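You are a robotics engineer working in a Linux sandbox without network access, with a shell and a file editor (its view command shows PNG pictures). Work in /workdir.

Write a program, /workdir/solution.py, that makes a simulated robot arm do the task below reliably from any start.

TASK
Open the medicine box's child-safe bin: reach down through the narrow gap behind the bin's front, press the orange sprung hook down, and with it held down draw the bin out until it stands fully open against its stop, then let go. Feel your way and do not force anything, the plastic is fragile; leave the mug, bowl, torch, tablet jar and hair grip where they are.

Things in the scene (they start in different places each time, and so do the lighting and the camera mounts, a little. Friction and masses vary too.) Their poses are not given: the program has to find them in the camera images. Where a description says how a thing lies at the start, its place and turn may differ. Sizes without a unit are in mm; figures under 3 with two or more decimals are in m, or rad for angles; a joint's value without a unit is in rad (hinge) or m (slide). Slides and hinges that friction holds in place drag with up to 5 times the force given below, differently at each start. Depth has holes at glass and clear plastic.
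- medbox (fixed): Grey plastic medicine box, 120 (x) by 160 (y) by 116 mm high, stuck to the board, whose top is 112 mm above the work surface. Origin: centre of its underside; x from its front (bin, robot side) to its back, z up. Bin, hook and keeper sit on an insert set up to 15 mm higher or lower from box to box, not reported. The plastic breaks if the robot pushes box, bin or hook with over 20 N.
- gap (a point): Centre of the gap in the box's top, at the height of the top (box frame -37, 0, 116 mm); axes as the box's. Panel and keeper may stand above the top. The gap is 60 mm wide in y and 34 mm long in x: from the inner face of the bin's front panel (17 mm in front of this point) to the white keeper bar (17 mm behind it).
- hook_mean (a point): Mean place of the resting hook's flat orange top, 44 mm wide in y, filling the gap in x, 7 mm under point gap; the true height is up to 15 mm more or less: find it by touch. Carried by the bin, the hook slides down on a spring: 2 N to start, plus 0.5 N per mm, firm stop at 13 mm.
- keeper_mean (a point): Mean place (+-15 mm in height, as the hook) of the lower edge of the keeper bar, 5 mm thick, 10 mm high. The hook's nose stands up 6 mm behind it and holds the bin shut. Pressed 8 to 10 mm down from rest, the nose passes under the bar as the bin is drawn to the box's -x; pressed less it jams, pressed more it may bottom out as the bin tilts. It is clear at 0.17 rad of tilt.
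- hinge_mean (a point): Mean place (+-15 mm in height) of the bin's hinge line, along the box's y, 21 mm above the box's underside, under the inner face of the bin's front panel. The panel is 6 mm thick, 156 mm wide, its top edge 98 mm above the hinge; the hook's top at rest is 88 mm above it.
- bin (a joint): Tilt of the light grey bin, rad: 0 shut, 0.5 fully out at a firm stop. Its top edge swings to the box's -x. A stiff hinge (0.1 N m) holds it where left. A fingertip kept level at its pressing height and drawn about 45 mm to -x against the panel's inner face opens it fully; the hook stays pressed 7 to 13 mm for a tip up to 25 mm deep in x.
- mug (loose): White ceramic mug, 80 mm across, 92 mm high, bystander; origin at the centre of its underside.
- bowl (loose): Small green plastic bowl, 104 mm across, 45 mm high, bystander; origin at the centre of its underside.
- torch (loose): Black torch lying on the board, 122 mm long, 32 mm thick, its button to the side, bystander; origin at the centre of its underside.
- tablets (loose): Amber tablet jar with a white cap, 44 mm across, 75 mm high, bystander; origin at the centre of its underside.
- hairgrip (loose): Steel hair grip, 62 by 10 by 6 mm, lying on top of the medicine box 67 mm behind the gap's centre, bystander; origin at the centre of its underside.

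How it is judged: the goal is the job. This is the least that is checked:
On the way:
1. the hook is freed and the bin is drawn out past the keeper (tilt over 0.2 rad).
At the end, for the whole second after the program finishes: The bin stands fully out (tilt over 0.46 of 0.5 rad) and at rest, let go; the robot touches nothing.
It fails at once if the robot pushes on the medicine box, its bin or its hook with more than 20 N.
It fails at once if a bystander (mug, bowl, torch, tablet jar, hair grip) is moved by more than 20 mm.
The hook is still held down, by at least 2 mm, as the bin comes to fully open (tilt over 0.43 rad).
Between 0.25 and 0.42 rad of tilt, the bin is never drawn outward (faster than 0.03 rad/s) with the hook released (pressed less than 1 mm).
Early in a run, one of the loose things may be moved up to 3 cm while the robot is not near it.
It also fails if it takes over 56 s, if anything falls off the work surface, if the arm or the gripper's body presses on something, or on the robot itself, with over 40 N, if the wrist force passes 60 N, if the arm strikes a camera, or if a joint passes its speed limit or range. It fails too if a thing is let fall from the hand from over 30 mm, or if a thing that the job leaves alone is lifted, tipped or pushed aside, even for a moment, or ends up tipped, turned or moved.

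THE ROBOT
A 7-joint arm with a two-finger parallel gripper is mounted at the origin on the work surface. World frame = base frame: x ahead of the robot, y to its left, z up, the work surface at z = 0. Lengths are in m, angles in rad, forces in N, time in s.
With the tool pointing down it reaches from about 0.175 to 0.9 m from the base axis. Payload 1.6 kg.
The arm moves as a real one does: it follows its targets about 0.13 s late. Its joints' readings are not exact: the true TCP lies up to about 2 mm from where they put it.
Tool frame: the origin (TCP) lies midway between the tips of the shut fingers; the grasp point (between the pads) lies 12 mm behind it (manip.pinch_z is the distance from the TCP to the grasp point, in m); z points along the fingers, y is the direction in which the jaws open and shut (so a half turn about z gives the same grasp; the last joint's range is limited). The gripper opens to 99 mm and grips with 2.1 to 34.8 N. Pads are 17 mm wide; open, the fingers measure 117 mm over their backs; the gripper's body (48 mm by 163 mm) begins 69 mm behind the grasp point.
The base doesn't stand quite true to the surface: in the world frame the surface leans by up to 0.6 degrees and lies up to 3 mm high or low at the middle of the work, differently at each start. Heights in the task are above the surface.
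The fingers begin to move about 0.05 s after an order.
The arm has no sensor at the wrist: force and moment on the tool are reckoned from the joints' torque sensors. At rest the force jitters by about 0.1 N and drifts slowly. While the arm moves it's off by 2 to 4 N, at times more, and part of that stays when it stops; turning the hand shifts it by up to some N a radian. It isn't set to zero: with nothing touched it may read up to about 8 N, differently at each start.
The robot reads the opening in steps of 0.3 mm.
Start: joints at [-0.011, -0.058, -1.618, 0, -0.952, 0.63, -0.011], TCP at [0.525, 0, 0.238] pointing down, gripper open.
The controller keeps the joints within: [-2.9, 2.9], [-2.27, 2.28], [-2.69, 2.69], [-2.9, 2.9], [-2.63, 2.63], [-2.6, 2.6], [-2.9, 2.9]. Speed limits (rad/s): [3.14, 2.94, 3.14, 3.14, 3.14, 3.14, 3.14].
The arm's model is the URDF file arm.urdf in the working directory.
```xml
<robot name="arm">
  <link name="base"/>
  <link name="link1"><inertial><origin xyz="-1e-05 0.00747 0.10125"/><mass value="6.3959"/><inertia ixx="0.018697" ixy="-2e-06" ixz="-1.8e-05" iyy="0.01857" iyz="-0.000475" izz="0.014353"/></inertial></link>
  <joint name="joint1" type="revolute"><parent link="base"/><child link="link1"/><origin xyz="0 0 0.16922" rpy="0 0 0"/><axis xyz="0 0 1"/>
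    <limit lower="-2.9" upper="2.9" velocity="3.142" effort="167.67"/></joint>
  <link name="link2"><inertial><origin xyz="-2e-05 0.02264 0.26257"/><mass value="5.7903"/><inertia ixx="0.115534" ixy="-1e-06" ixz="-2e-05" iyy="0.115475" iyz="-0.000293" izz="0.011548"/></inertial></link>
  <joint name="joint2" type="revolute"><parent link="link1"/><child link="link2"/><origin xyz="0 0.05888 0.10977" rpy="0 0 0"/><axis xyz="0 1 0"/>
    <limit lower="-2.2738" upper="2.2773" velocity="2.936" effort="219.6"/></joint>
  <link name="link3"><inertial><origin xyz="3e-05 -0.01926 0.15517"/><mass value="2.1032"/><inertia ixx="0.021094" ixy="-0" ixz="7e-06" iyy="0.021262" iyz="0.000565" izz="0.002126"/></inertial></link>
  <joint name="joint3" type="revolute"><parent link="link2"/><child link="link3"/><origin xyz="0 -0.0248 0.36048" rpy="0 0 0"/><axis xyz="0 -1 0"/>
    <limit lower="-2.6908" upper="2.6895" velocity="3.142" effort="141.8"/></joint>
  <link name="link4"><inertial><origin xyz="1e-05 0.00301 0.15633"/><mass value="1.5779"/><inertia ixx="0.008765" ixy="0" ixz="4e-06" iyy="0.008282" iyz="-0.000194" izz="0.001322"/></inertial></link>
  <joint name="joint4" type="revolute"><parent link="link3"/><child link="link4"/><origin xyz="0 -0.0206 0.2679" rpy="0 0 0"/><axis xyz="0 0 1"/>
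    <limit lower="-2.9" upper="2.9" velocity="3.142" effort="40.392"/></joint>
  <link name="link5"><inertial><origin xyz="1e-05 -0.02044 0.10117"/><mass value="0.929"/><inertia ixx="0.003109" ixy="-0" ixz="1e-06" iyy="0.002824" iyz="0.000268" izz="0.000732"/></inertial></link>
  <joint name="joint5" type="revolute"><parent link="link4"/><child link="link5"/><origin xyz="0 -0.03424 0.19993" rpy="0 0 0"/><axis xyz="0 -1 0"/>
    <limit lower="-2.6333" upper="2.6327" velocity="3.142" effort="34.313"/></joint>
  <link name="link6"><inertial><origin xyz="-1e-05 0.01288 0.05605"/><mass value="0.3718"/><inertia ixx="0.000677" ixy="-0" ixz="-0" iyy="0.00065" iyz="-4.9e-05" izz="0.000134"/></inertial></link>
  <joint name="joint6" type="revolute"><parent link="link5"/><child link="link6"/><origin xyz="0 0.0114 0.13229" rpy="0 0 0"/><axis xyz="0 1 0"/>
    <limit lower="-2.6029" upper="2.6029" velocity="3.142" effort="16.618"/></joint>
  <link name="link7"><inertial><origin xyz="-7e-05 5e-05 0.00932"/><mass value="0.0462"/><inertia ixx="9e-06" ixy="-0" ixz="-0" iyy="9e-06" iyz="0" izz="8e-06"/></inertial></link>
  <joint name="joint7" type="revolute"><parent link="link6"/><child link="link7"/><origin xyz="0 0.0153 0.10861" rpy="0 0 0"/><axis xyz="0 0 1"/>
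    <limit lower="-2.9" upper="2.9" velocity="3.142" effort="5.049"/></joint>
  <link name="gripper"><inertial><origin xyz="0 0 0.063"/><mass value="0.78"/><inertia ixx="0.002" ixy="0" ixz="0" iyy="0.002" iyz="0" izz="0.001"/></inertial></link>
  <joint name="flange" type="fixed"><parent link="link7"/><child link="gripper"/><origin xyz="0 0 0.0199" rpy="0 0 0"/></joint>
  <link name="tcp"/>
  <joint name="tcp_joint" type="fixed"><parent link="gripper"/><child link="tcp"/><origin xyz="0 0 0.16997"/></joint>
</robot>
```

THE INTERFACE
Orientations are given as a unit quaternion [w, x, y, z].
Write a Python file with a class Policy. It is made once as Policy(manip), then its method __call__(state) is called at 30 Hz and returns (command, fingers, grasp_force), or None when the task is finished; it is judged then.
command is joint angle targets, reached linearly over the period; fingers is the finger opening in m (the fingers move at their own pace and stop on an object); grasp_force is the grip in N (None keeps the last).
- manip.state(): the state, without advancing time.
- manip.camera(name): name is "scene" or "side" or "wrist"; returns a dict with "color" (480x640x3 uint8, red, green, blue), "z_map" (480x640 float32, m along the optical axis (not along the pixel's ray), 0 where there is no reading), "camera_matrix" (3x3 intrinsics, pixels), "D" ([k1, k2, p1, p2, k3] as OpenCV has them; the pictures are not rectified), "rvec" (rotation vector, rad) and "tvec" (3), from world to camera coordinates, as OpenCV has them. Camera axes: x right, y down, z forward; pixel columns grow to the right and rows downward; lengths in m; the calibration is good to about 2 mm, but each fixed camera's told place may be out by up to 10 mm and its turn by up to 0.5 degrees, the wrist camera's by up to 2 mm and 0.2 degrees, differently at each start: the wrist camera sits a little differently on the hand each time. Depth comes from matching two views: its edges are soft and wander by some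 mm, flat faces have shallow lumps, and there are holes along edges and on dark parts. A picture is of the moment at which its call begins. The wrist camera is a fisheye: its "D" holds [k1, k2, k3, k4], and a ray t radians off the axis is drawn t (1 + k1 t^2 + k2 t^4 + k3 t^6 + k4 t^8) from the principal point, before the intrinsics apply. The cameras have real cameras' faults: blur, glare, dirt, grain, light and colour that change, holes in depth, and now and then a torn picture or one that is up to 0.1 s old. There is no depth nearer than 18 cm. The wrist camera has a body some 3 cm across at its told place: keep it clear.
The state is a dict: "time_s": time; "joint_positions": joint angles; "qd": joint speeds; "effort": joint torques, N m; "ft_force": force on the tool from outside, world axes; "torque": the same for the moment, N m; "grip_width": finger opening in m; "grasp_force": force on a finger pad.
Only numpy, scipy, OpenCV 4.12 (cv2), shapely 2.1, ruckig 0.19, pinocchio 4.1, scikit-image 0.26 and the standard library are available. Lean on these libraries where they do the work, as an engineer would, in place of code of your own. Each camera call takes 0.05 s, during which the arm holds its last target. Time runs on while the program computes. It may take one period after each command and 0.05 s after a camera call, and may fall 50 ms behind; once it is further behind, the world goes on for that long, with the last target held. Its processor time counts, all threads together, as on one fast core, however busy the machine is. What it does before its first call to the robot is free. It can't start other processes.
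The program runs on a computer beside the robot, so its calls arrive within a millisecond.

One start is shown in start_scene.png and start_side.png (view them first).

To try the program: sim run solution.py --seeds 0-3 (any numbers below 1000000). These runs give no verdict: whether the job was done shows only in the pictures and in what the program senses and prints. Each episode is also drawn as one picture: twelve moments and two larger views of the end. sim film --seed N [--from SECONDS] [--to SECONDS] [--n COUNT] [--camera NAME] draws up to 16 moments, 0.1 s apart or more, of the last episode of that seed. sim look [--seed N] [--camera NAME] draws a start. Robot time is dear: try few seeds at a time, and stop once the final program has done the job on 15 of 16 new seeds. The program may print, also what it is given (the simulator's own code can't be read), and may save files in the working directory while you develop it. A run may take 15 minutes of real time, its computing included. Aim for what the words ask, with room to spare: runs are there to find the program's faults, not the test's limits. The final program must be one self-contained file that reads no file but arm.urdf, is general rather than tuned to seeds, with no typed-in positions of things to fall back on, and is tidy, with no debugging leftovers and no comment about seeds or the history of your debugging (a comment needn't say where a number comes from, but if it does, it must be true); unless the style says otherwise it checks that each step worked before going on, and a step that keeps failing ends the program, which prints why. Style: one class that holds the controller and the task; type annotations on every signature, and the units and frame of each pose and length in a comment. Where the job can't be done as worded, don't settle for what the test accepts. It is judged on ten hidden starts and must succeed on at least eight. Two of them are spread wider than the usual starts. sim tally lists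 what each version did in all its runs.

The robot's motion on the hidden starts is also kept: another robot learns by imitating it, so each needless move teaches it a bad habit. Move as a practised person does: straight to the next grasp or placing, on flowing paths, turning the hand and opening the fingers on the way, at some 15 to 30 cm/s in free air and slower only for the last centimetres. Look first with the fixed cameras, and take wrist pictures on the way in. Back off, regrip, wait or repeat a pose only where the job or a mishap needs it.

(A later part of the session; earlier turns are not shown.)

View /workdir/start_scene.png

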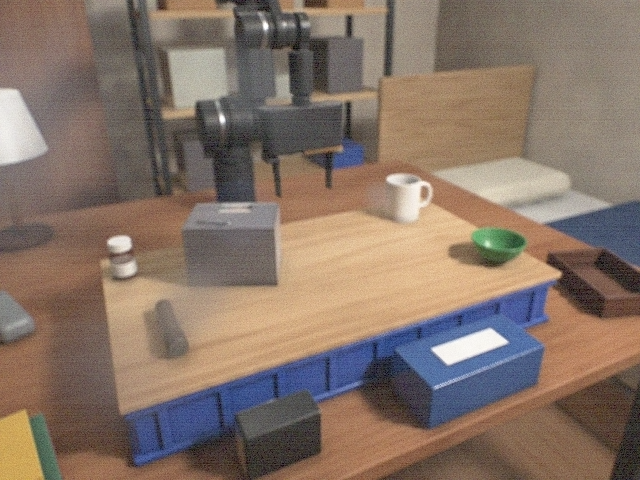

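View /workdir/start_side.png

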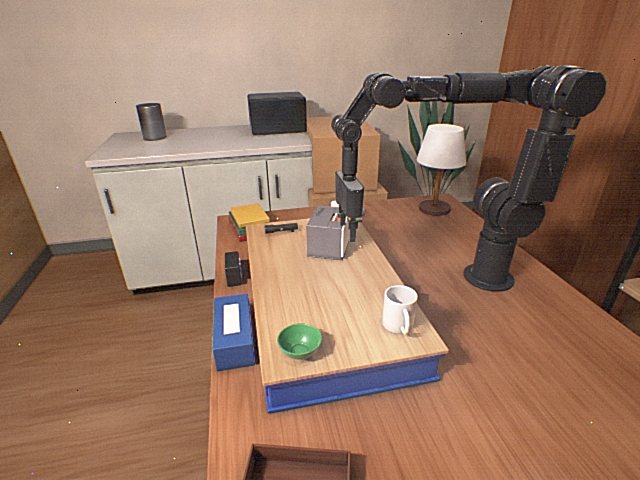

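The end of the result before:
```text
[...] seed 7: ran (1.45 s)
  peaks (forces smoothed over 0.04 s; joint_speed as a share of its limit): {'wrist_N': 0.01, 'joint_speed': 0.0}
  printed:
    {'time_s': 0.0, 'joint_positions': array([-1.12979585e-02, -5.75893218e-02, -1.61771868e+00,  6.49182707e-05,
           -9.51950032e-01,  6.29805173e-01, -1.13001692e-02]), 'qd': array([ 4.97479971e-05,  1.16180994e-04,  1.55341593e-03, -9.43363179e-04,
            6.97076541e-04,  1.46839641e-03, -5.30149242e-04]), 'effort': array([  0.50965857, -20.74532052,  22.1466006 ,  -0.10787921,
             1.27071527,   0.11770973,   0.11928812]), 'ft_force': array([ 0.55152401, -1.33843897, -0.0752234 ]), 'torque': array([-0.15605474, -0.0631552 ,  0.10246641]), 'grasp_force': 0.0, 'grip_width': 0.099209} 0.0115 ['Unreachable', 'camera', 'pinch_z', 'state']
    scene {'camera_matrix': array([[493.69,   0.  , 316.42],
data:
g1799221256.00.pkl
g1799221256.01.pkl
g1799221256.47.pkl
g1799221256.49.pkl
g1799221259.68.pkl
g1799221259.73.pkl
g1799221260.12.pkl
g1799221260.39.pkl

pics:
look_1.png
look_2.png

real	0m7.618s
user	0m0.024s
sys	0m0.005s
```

```bash
cd /workdir; cat > dev/viz.py <<'E'
import numpy as np, pickle, glob, cv2
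def cloud(c,fish):
    u,v=np.meshgrid(np.arange(640.),np.arange(480.))
    p=np.stack([u,v],-1).reshape(-1,1,2)
    n=(cv2.fisheye.undistortPoints(p,c['camera_matrix'],c['D']) if fish else cv2.undistortPoints(p,c['camera_matrix'],c['D'])).reshape(480,640,2)
    z=c['z_map']; P=np.dstack([n*z[...,None],z])
    R=cv2.Rodrigues(c['rvec'])[0]
    return (P-c['tvec'])@R, z>0
if __name__=='__main__':
  rows=[];W=[]
  for f in sorted(glob.glob('data/g*.pkl')):
    d=pickle.load(open(f,'rb')); row=[]
    for n in ('scene','side','wrist'):
        P,ok=cloud(d[n],n=='wrist')
        R=cv2.Rodrigues(d[n]['rvec'])[0]
        if not rows: print(n,-R.T@d[n]['tvec'],R)
        P=P[ok]; P=P[(P[:,2]<0.27)&(P[:,2]>0.05)]; P=P[np.argsort(P[:,2])]
        im=np.zeros((250,400),np.uint8)
        r=((0.85-P[:,0])/0.002).astype(int); c=((0.4-P[:,1])/0.002).astype(int)
        k=(r>=0)&(r<250)&(c>=0)&(c<400)
        im[r[k],c[k]]=np.clip((P[k,2]-0.05)/0.22*255,1,255)
        row.append(cv2.applyColorMap(im,cv2.COLORMAP_TURBO))
    row.append(cv2.resize(d['wrist']['color'][...,::-1],(333,250)))
    rows.append(np.hstack(row))
  cv2.imwrite('pics/a.png',np.vstack(rows[:4]));cv2.imwrite('pics/b.png',np.vstack(rows[4:]))
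E
python3 dev/viz.py
```

View /workdir/pics/a.png

View /workdir/pics/b.png

```text
scene [ 1.36713285 -0.3654239   0.58673622] [[ 0.425731    0.90474682 -0.01364942]
 [ 0.37759106 -0.1913446  -0.90598688]
 [-0.8223005   0.3805528  -0.42308564]]
side [0.81376335 0.97604164 0.80996811] [[-0.98177558  0.19002333  0.00280076]
 [ 0.09601518  0.50868303 -0.85558323]
 [-0.16400547 -0.8397218  -0.51765771]]
wrist [ 0.602825   -0.01738314  0.38776749] [[-7.99585709e-04 -9.99999490e-01 -6.16846948e-04]
 [-9.56863775e-01  5.85878435e-04  2.90536354e-01]
 [-2.90535845e-01  8.22547216e-04 -9.56863755e-01]]
```

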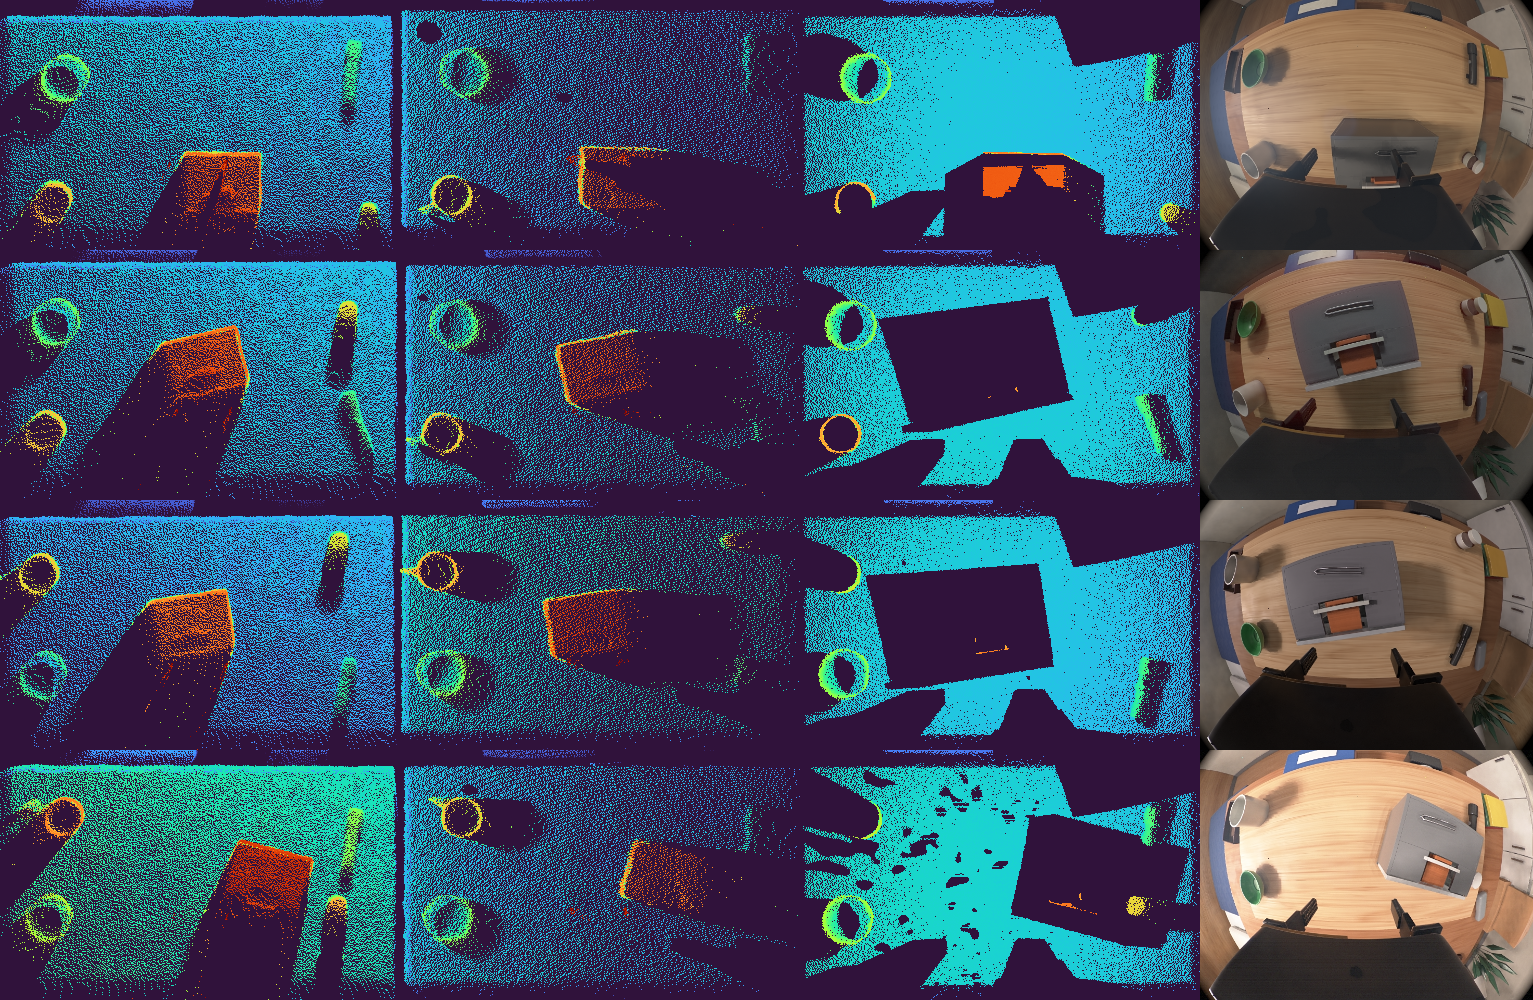

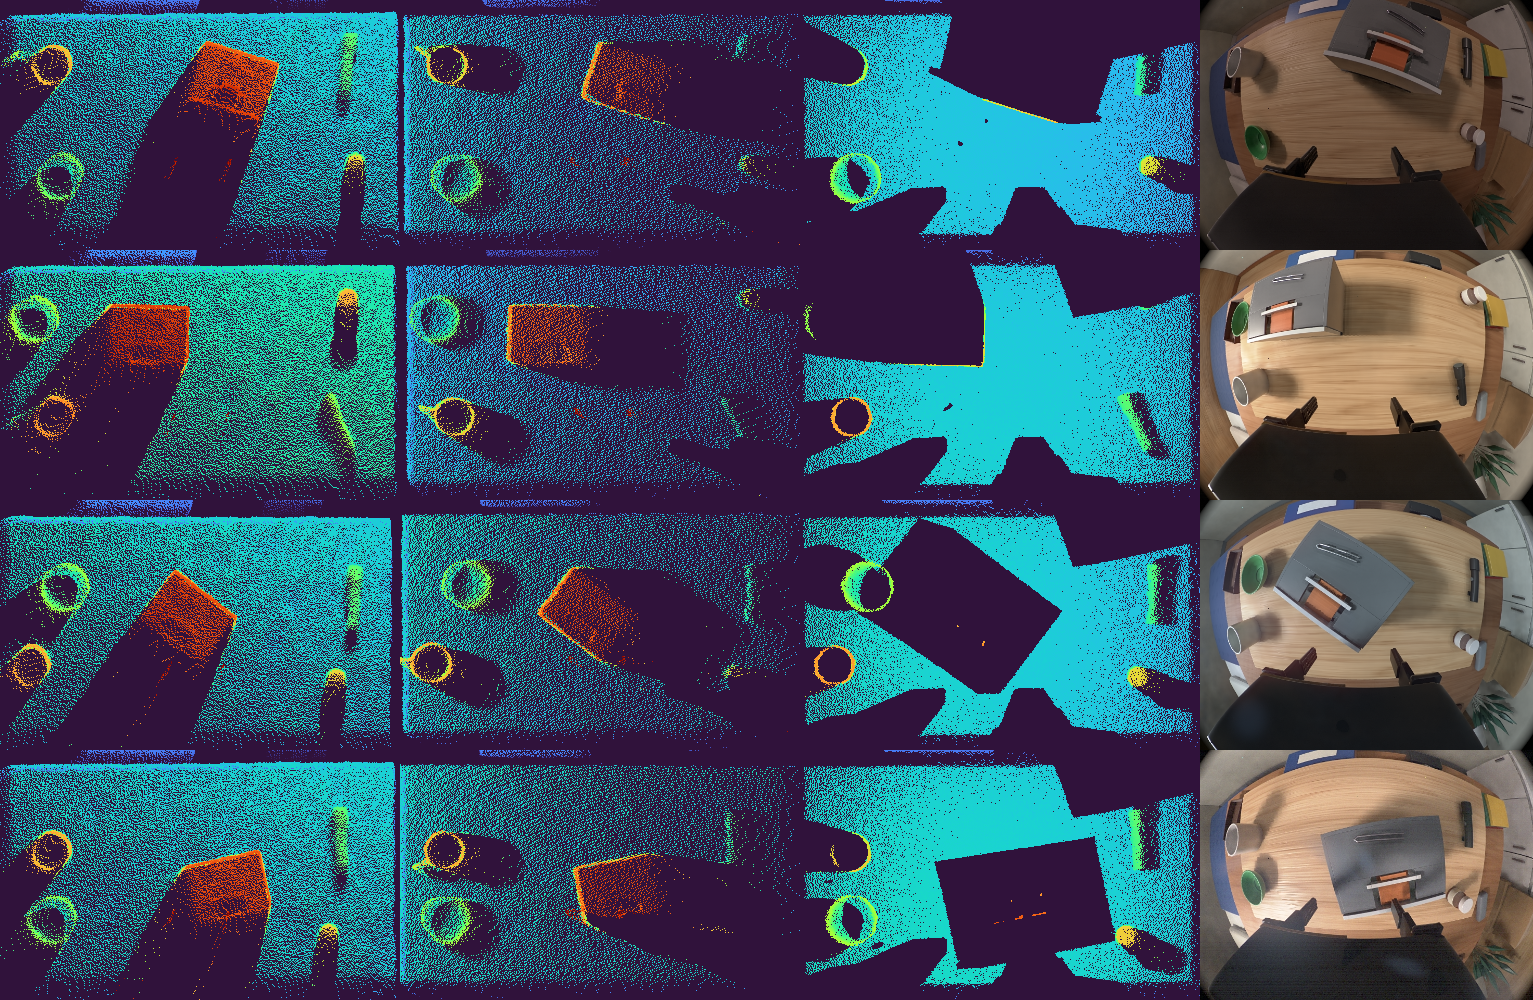

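```bash
cd /workdir; cat > dev/base.py <<'E'
import numpy as np, cv2, pinocchio as pin, pickle, time
from ruckig import Ruckig, InputParameter, OutputParameter, Synchronization, ControlInterface, Result
DT=1/30
class Policy:
    def __init__(s, manip):
        s.m=manip; s.model=pin.buildModelFromUrdf('arm.urdf'); s.data=s.model.createData(); s.f=s.model.getFrameId('tcp')
        s.otg=Ruckig(4,DT); s.inp=InputParameter(4); s.out=OutputParameter(4)
        s.gen=s.task(); s.fing=0.099; s.log=[]; s.pics=[]; s.ph=''
    def fk(s,q):
        pin.framesForwardKinematics(s.model,s.data,q); M=s.data.oMf[s.f]
        return np.r_[M.translation, np.arctan2(-M.rotation[1,0],-M.rotation[0,0])]
    def ik(s,p):
        R=pin.rpy.rpyToMatrix(0,0,p[3])@np.diag([-1.,1,-1]); q=s.q.copy()
        for _ in range(4):
            J=pin.computeFrameJacobian(s.model,s.data,q,s.f,pin.LOCAL_WORLD_ALIGNED); pin.framesForwardKinematics(s.model,s.data,q); M=s.data.oMf[s.f]
            e=np.r_[p[:3]-M.translation,pin.log3(R@M.rotation.T)]
            q+=J.T@np.linalg.solve(J@J.T+1e-6*np.eye(6),e)
        return q
    def __call__(s,st):
        s.st=st
        try: next(s.gen)
        except StopIteration:
            pickle.dump((s.log,s.pics),open(f'data/{s.tag}{time.time():.2f}.pkl','wb')); return None
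        s.log.append(dict(st,cmd=np.array(s.inp.current_position),qc=s.q.copy(),p=s.fk(st['joint_positions']),ph=s.ph))
        return s.q,s.fing,10.
    def aim(s,p,v=.25,a=.8):
        s.inp.target_position=list(p); s.inp.max_velocity=[v,v,v,1.2]; s.inp.max_acceleration=[a,a,a,4]; s.inp.max_jerk=[6,6,6,30]
        s.inp.synchronization=Synchronization.Phase
    def step(s):
        r=s.otg.update(s.inp,s.out); s.out.pass_to_input(s.inp); s.q=s.ik(np.array(s.inp.current_position)); return r==Result.Finished
    def go(s,p,v=.25,until=None):
        s.aim(p,v)
        while True:
            d=s.step(); yield
            if d or (until and until()): return
    def wait(s,n):
        for _ in range(n): s.step(); yield
    def cloud(s,c,fish,k=2):
        u,v=np.meshgrid(np.arange(0,640.,k),np.arange(0,480.,k)); z=c['z_map'][::k,::k]; ok=z>0
        p=np.stack([u[ok],v[ok]],-1).reshape(-1,1,2); z=z[ok]
        n=(cv2.fisheye.undistortPoints if fish else cv2.undistortPoints)(p,c['camera_matrix'],c['D']).reshape(-1,2)
        return (np.c_[n*z[:,None],z]-c['tvec'])@cv2.Rodrigues(c['rvec'])[0]
    def coarse(s,c):
        P=s.cloud(c,False); P=P[(P[:,0]>.3)&(P[:,0]<.9)&(abs(P[:,1])<.4)]
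        b=np.median(P[abs(P[:,2]-.112)<.03,2]); T=P[abs(P[:,2]-b-.116)<.014]
        g=np.zeros((200,270),np.uint8); g[((T[:,0]-.3)/.003).astype(int),((T[:,1]+.4)/.003).astype(int)]=1
        g=cv2.morphologyEx(cv2.morphologyEx(g,cv2.MORPH_CLOSE,np.ones((5,5))),cv2.MORPH_OPEN,np.ones((5,5)))
        cn=max(cv2.findContours(g,cv2.RETR_EXTERNAL,cv2.CHAIN_APPROX_NONE)[0],key=cv2.contourArea)
        (x,y),(w,h),a=cv2.minAreaRect(np.ascontiguousarray(cn[:,0,::-1])); a=np.radians(a+(90 if w>h else 0)); a=(a+np.pi/2)%np.pi-np.pi/2
        print('coarse',x*.003+.3015,y*.003-.3985,a,w*3,h*3,b)
        return np.array([x*.003+.3015,y*.003-.3985]),a
    def begin(s):
        s.q=s.st['joint_positions'].copy(); p=s.fk(s.q); s.inp.current_position=list(p)
        s.pics+= [s.m.camera('scene'),s.m.camera('side')]
        c,a=s.coarse(s.pics[0]); s.c,s.a=c,a
        g=c-.037*np.array([np.cos(a),np.sin(a)])
        s.ph='rise'
        yield from s.go([p[0],p[1],.30,p[3]],until=lambda:s.inp.current_position[2]>.255)
        s.fing=0; s.ph='over'
        yield from s.go([*g,.30,a])
        yield from s.wait(6)
        s.pics.append(s.m.camera('wrist'))
    def task(s):
        s.tag='h'
        yield from s.begin()
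        s.ph='w'; yield from s.wait(15)
        s.pics+=[s.m.camera('wrist'),s.m.camera('scene'),s.m.camera('side')]
        p=np.array(s.inp.current_position)
        s.ph='d'; p[2]=.27; yield from s.go(p,.015)
        s.ph='w'; yield from s.wait(10)
        s.ph='x'; p[:2]-=.045*np.array([np.cos(s.a),np.sin(s.a)]); yield from s.go(p,.025)
        s.ph='w'; yield from s.wait(10)
E
python3 - <<'E'
import pinocchio as pin, numpy as np
m=pin.buildModelFromUrdf('/workdir/arm.urdf');d=m.createData();pin.framesForwardKinematics(m,d,np.array([-0.011, -0.058, -1.618, 0, -0.952, 0.63, -0.011]));print(d.oMf[m.getFrameId('tcp')])
E
```

```text
  R =
          -1  9.12547e-10 -0.000407322
-9.12547e-10            1  4.48072e-06
 0.000407322  4.48072e-06           -1
  p =    0.524713 0.000168283    0.238509
```

```bash
cd /workdir; sim run dev/base.py --seeds 0-7 2>&1 | head -120; ls data pics
cat > dev/viz2.py <<'E'
import sys; sys.path.insert(0,'dev')
from viz import *
A=[];B=[]
for f in sorted(glob.glob('data/h*.pkl')):
    log,pics=pickle.load(open(f,'rb')); c=pics[2]
    A.append(c['color'][60:400,130:510,::-1])
    P,ok=cloud(c,True)
    im=cv2.applyColorMap(np.clip((P[...,2]-0.195)/0.06*255,0,255).astype(np.uint8),cv2.COLORMAP_TURBO); im[~ok]=0
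    B.append(im[60:400,130:510])
cv2.imwrite('pics/a.png',np.vstack([np.hstack(A[:4]),np.hstack(B[:4]),np.hstack(A[4:8]),np.hstack(B[4:8])]))
E
python3 dev/viz2.py
```

View /workdir/pics/a.png

```text
seed 0: ran (8.2 s)
  peaks (forces smoothed over 0.04 s; joint_speed as a share of its limit): {'wrist_N': 1.06, 'joint_speed': 0.14}
  printed:
    coarse 0.5915967407226562 -0.13533702087402344 -0.26916755558707095 158.260986328125 130.13899612426758 0.12400243965024473
seed 1: ran (7.97 s)
  peaks (forces smoothed over 0.04 s; joint_speed as a share of its limit): {'wrist_N': 0.92, 'joint_speed': 0.17}
  printed:
    coarse 0.618397933959961 -0.01188987731933594 0.20749621823664555 133.3402862548828 159.45211029052734 0.10840530144656696
seed 2: ran (8.1 s)
  peaks (forces smoothed over 0.04 s; joint_speed as a share of its limit): {'wrist_N': 0.93, 'joint_speed': 0.18}
  printed:
    coarse 0.4785 -0.04600000000000004 0.0 153.0 132.0 0.10794564532907015
seed 3: ran (7.9 s)
  peaks (forces smoothed over 0.04 s; joint_speed as a share of its limit): {'wrist_N': 0.84, 'joint_speed': 0.13}
  printed:
    coarse 0.5979000091552734 0.016699981689453136 0.14189705117348872 126.43070983886719 165.46298217773438 0.10317299837064173
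seed 4: ran (8.23 s)
  peaks (forces smoothed over 0.04 s; joint_speed as a share of its limit): {'wrist_N': 1.13, 'joint_speed': 0.24}
  printed:
    coarse 0.6779999999999999 0.10400000000000004 0.0 165.0 123.0 0.12464188316716761
seed 5: ran (8.2 s)
  peaks (forces smoothed over 0.04 s; joint_speed as a share of its limit): {'wrist_N': 0.98, 'joint_speed': 0.23}
  printed:
    coarse 0.6868500366210937 -0.06444998168945315 -0.3217506060462503 156.53274536132812 129.0209197998047 0.11353667652530094
seed 6: ran (8.0 s)
  peaks (forces smoothed over 0.04 s; joint_speed as a share of its limit): {'wrist_N': 0.84, 'joint_speed': 0.23}
  printed:
    coarse 0.5701731033325195 -0.05586537933349611 0.19739556394651792 131.79003524780273 160.61912155151367 0.11480453590708006
seed 7: ran (7.93 s)
  peaks (forces smoothed over 0.04 s; joint_speed as a share of its limit): {'wrist_N': 0.76, 'joint_speed': 0.41}
  printed:
    coarse 0.6112543258666991 0.023346801757812508 -0.6327487657703328 160.6358757019043 129.02481079101562 0.11506667723334964
seed 0 drawn, picture: /workdir/pics/film_16_0.png
seed 1 drawn, picture: /workdir/pics/film_16_1.png
seed 2 drawn, picture: /workdir/pics/film_16_2.png
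seed 3 drawn, picture: /workdir/pics/film_16_3.png
seed 4 drawn, picture: /workdir/pics/film_16_4.png
seed 5 drawn, picture: /workdir/pics/film_16_5.png
seed 6 drawn, picture: /workdir/pics/film_16_6.png
seed 7 drawn, picture: /workdir/pics/film_16_7.png
8 run
data:
g1799221256.00.pkl
g1799221256.01.pkl
g1799221256.47.pkl
g1799221256.49.pkl
g1799221259.68.pkl
g1799221259.73.pkl
g1799221260.12.pkl
g1799221260.39.pkl
h1799221360.27.pkl
h1799221360.30.pkl
h1799221360.50.pkl
h1799221360.54.pkl
h1799221366.70.pkl
h1799221366.95.pkl
h1799221367.46.pkl
h1799221367.54.pkl

pics:
a.png
b.png
film_16_0.png
film_16_1.png
film_16_2.png
film_16_3.png
film_16_4.png
film_16_5.png
film_16_6.png
film_16_7.png
look_1.png
look_2.png
```

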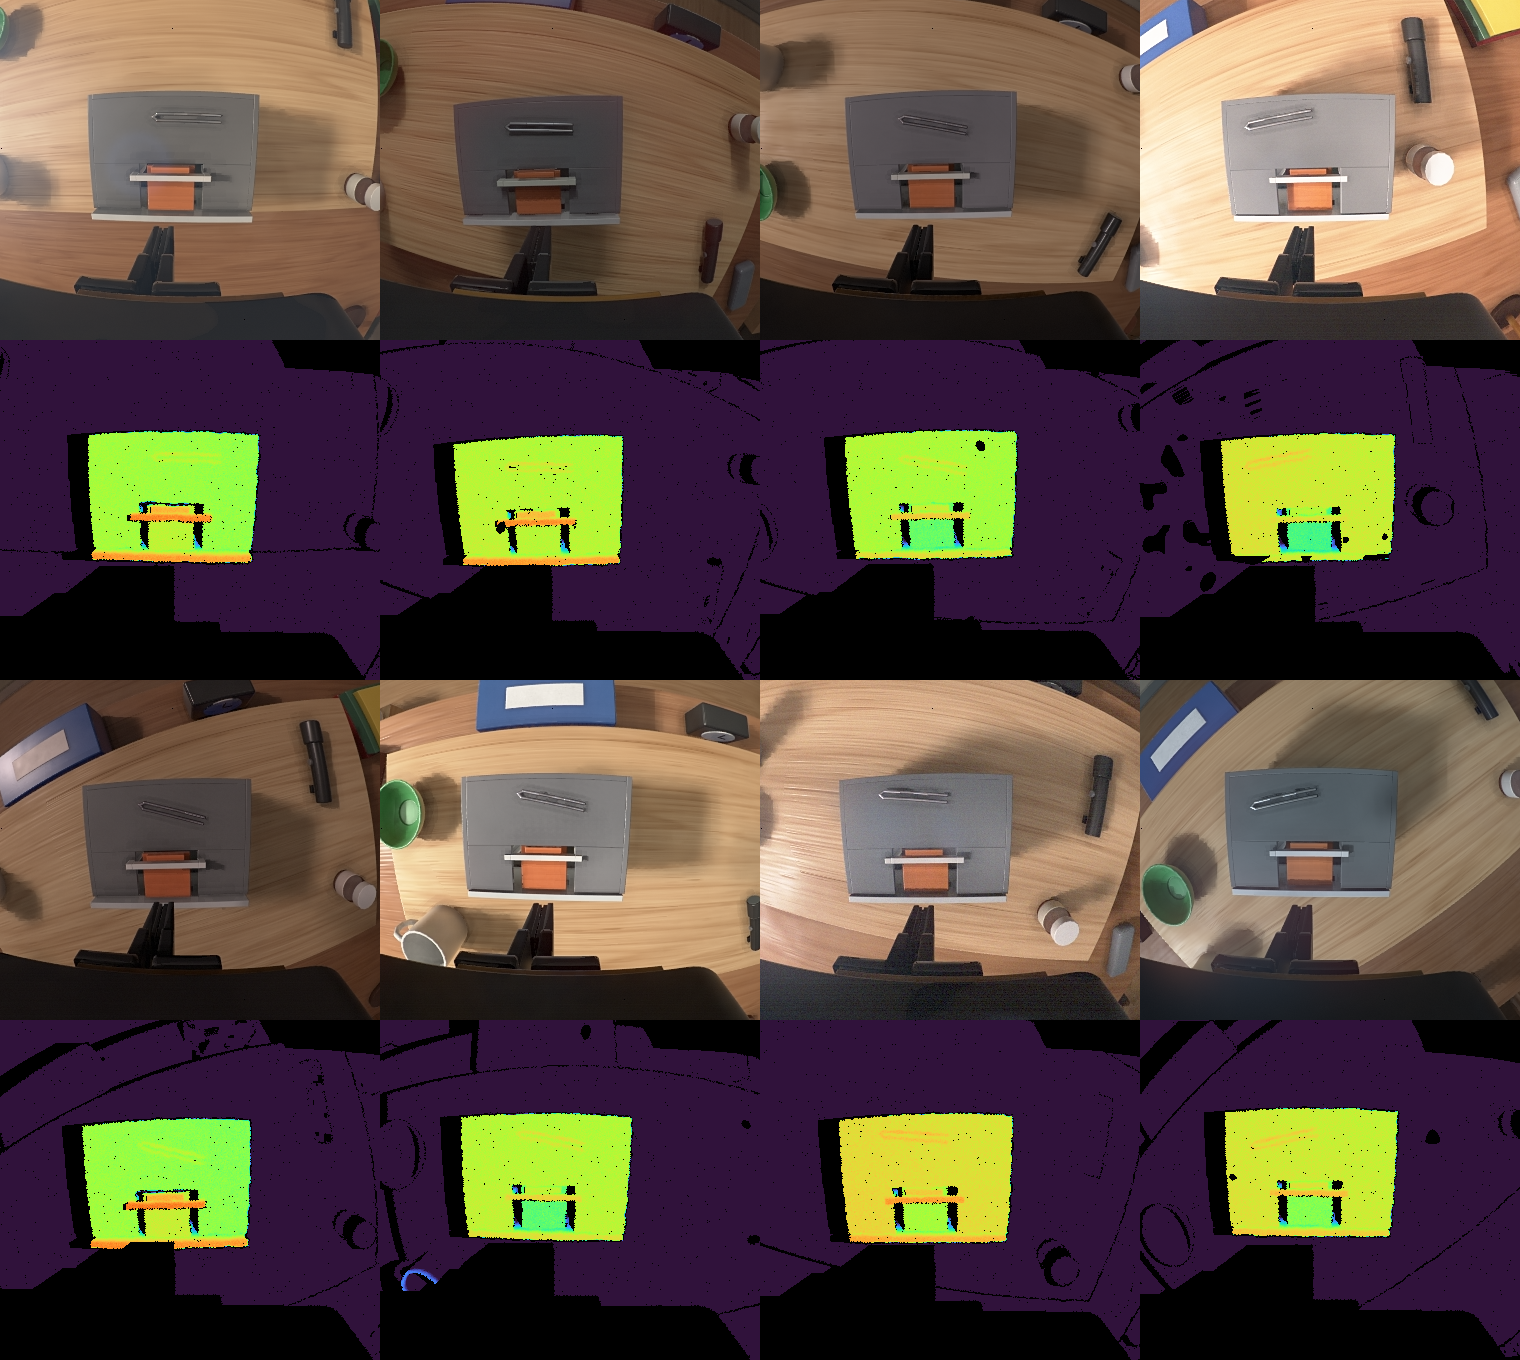

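```bash
cd /workdir; cat > dev/plot.py <<'E'
import numpy as np, cv2
COL=[(0,0,220),(0,150,0),(220,0,0),(0,160,200),(200,0,200),(160,160,0),(0,0,0)]
def plot(t,Y,title='',w=760,h=240,marks=(),lim=None):
    im=np.full((h,w,3),255,np.uint8); Y=np.asarray(Y).reshape(len(t),-1); t=np.asarray(t)
    lo,hi=lim or (np.nanmin(Y),np.nanmax(Y)); hi+=1e-9
    X=lambda x:(45+(x-t.min())/(np.ptp(t)+1e-9)*(w-50)); Z=lambda y:h-15-(y-lo)/(hi-lo)*(h-30)
    st=10**np.floor(np.log10((hi-lo)/3)); st*= 2 if (hi-lo)/st>12 else 1
    for y in np.arange(np.ceil(lo/st)*st,hi,st):
        cv2.line(im,(45,int(Z(y))),(w,int(Z(y))),(225,)*3); cv2.putText(im,f'{y:.3g}',(2,int(Z(y))+4),0,.35,(0,0,0))
    st=10**np.floor(np.log10(np.ptp(t)/2.5))
    for x in np.arange(np.ceil(t.min()/st)*st,t.max(),st): cv2.putText(im,f'{x:.3g}',(int(X(x)),h-2),0,.33,(0,0,0))
    for x,n in marks: cv2.line(im,(int(X(x)),0),(int(X(x)),h),(170,)*3); cv2.putText(im,n,(int(X(x))+2,24),0,.35,(0,0,0))
    for i in range(Y.shape[1]): cv2.polylines(im,[np.c_[X(t),Z(Y[:,i])].astype(np.int32)],False,COL[i],1,cv2.LINE_AA)
    cv2.putText(im,title,(50,11),0,.42,(0,0,0)); return im
def arr(log,k): return np.array([l[k] for l in log])
def marks(log): return [(l['time_s'],l['ph']) for a,l in zip(log,log[1:]) if a['ph']!=l['ph']]
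E
cat > dev/v3.py <<'E'
import sys,glob,pickle; sys.path.insert(0,'dev')
from plot import *
R=[]
for f in sorted(glob.glob('data/h*.pkl'))[:6]:
    log,_=pickle.load(open(f,'rb')); t=arr(log,'time_s'); F=arr(log,'ft_force')
    R.append(np.hstack([plot(t,F,'F',marks=marks(log)),plot(t,(arr(log,'p')-arr(log,'cmd'))[:,:3]*1e3,'err',marks=marks(log),lim=(-4,4))]))
cv2.imwrite('pics/a.png',np.vstack(R))
E
python3 dev/v3.py
```

View /workdir/pics/a.png

View /workdir/pics/film_16_2.png

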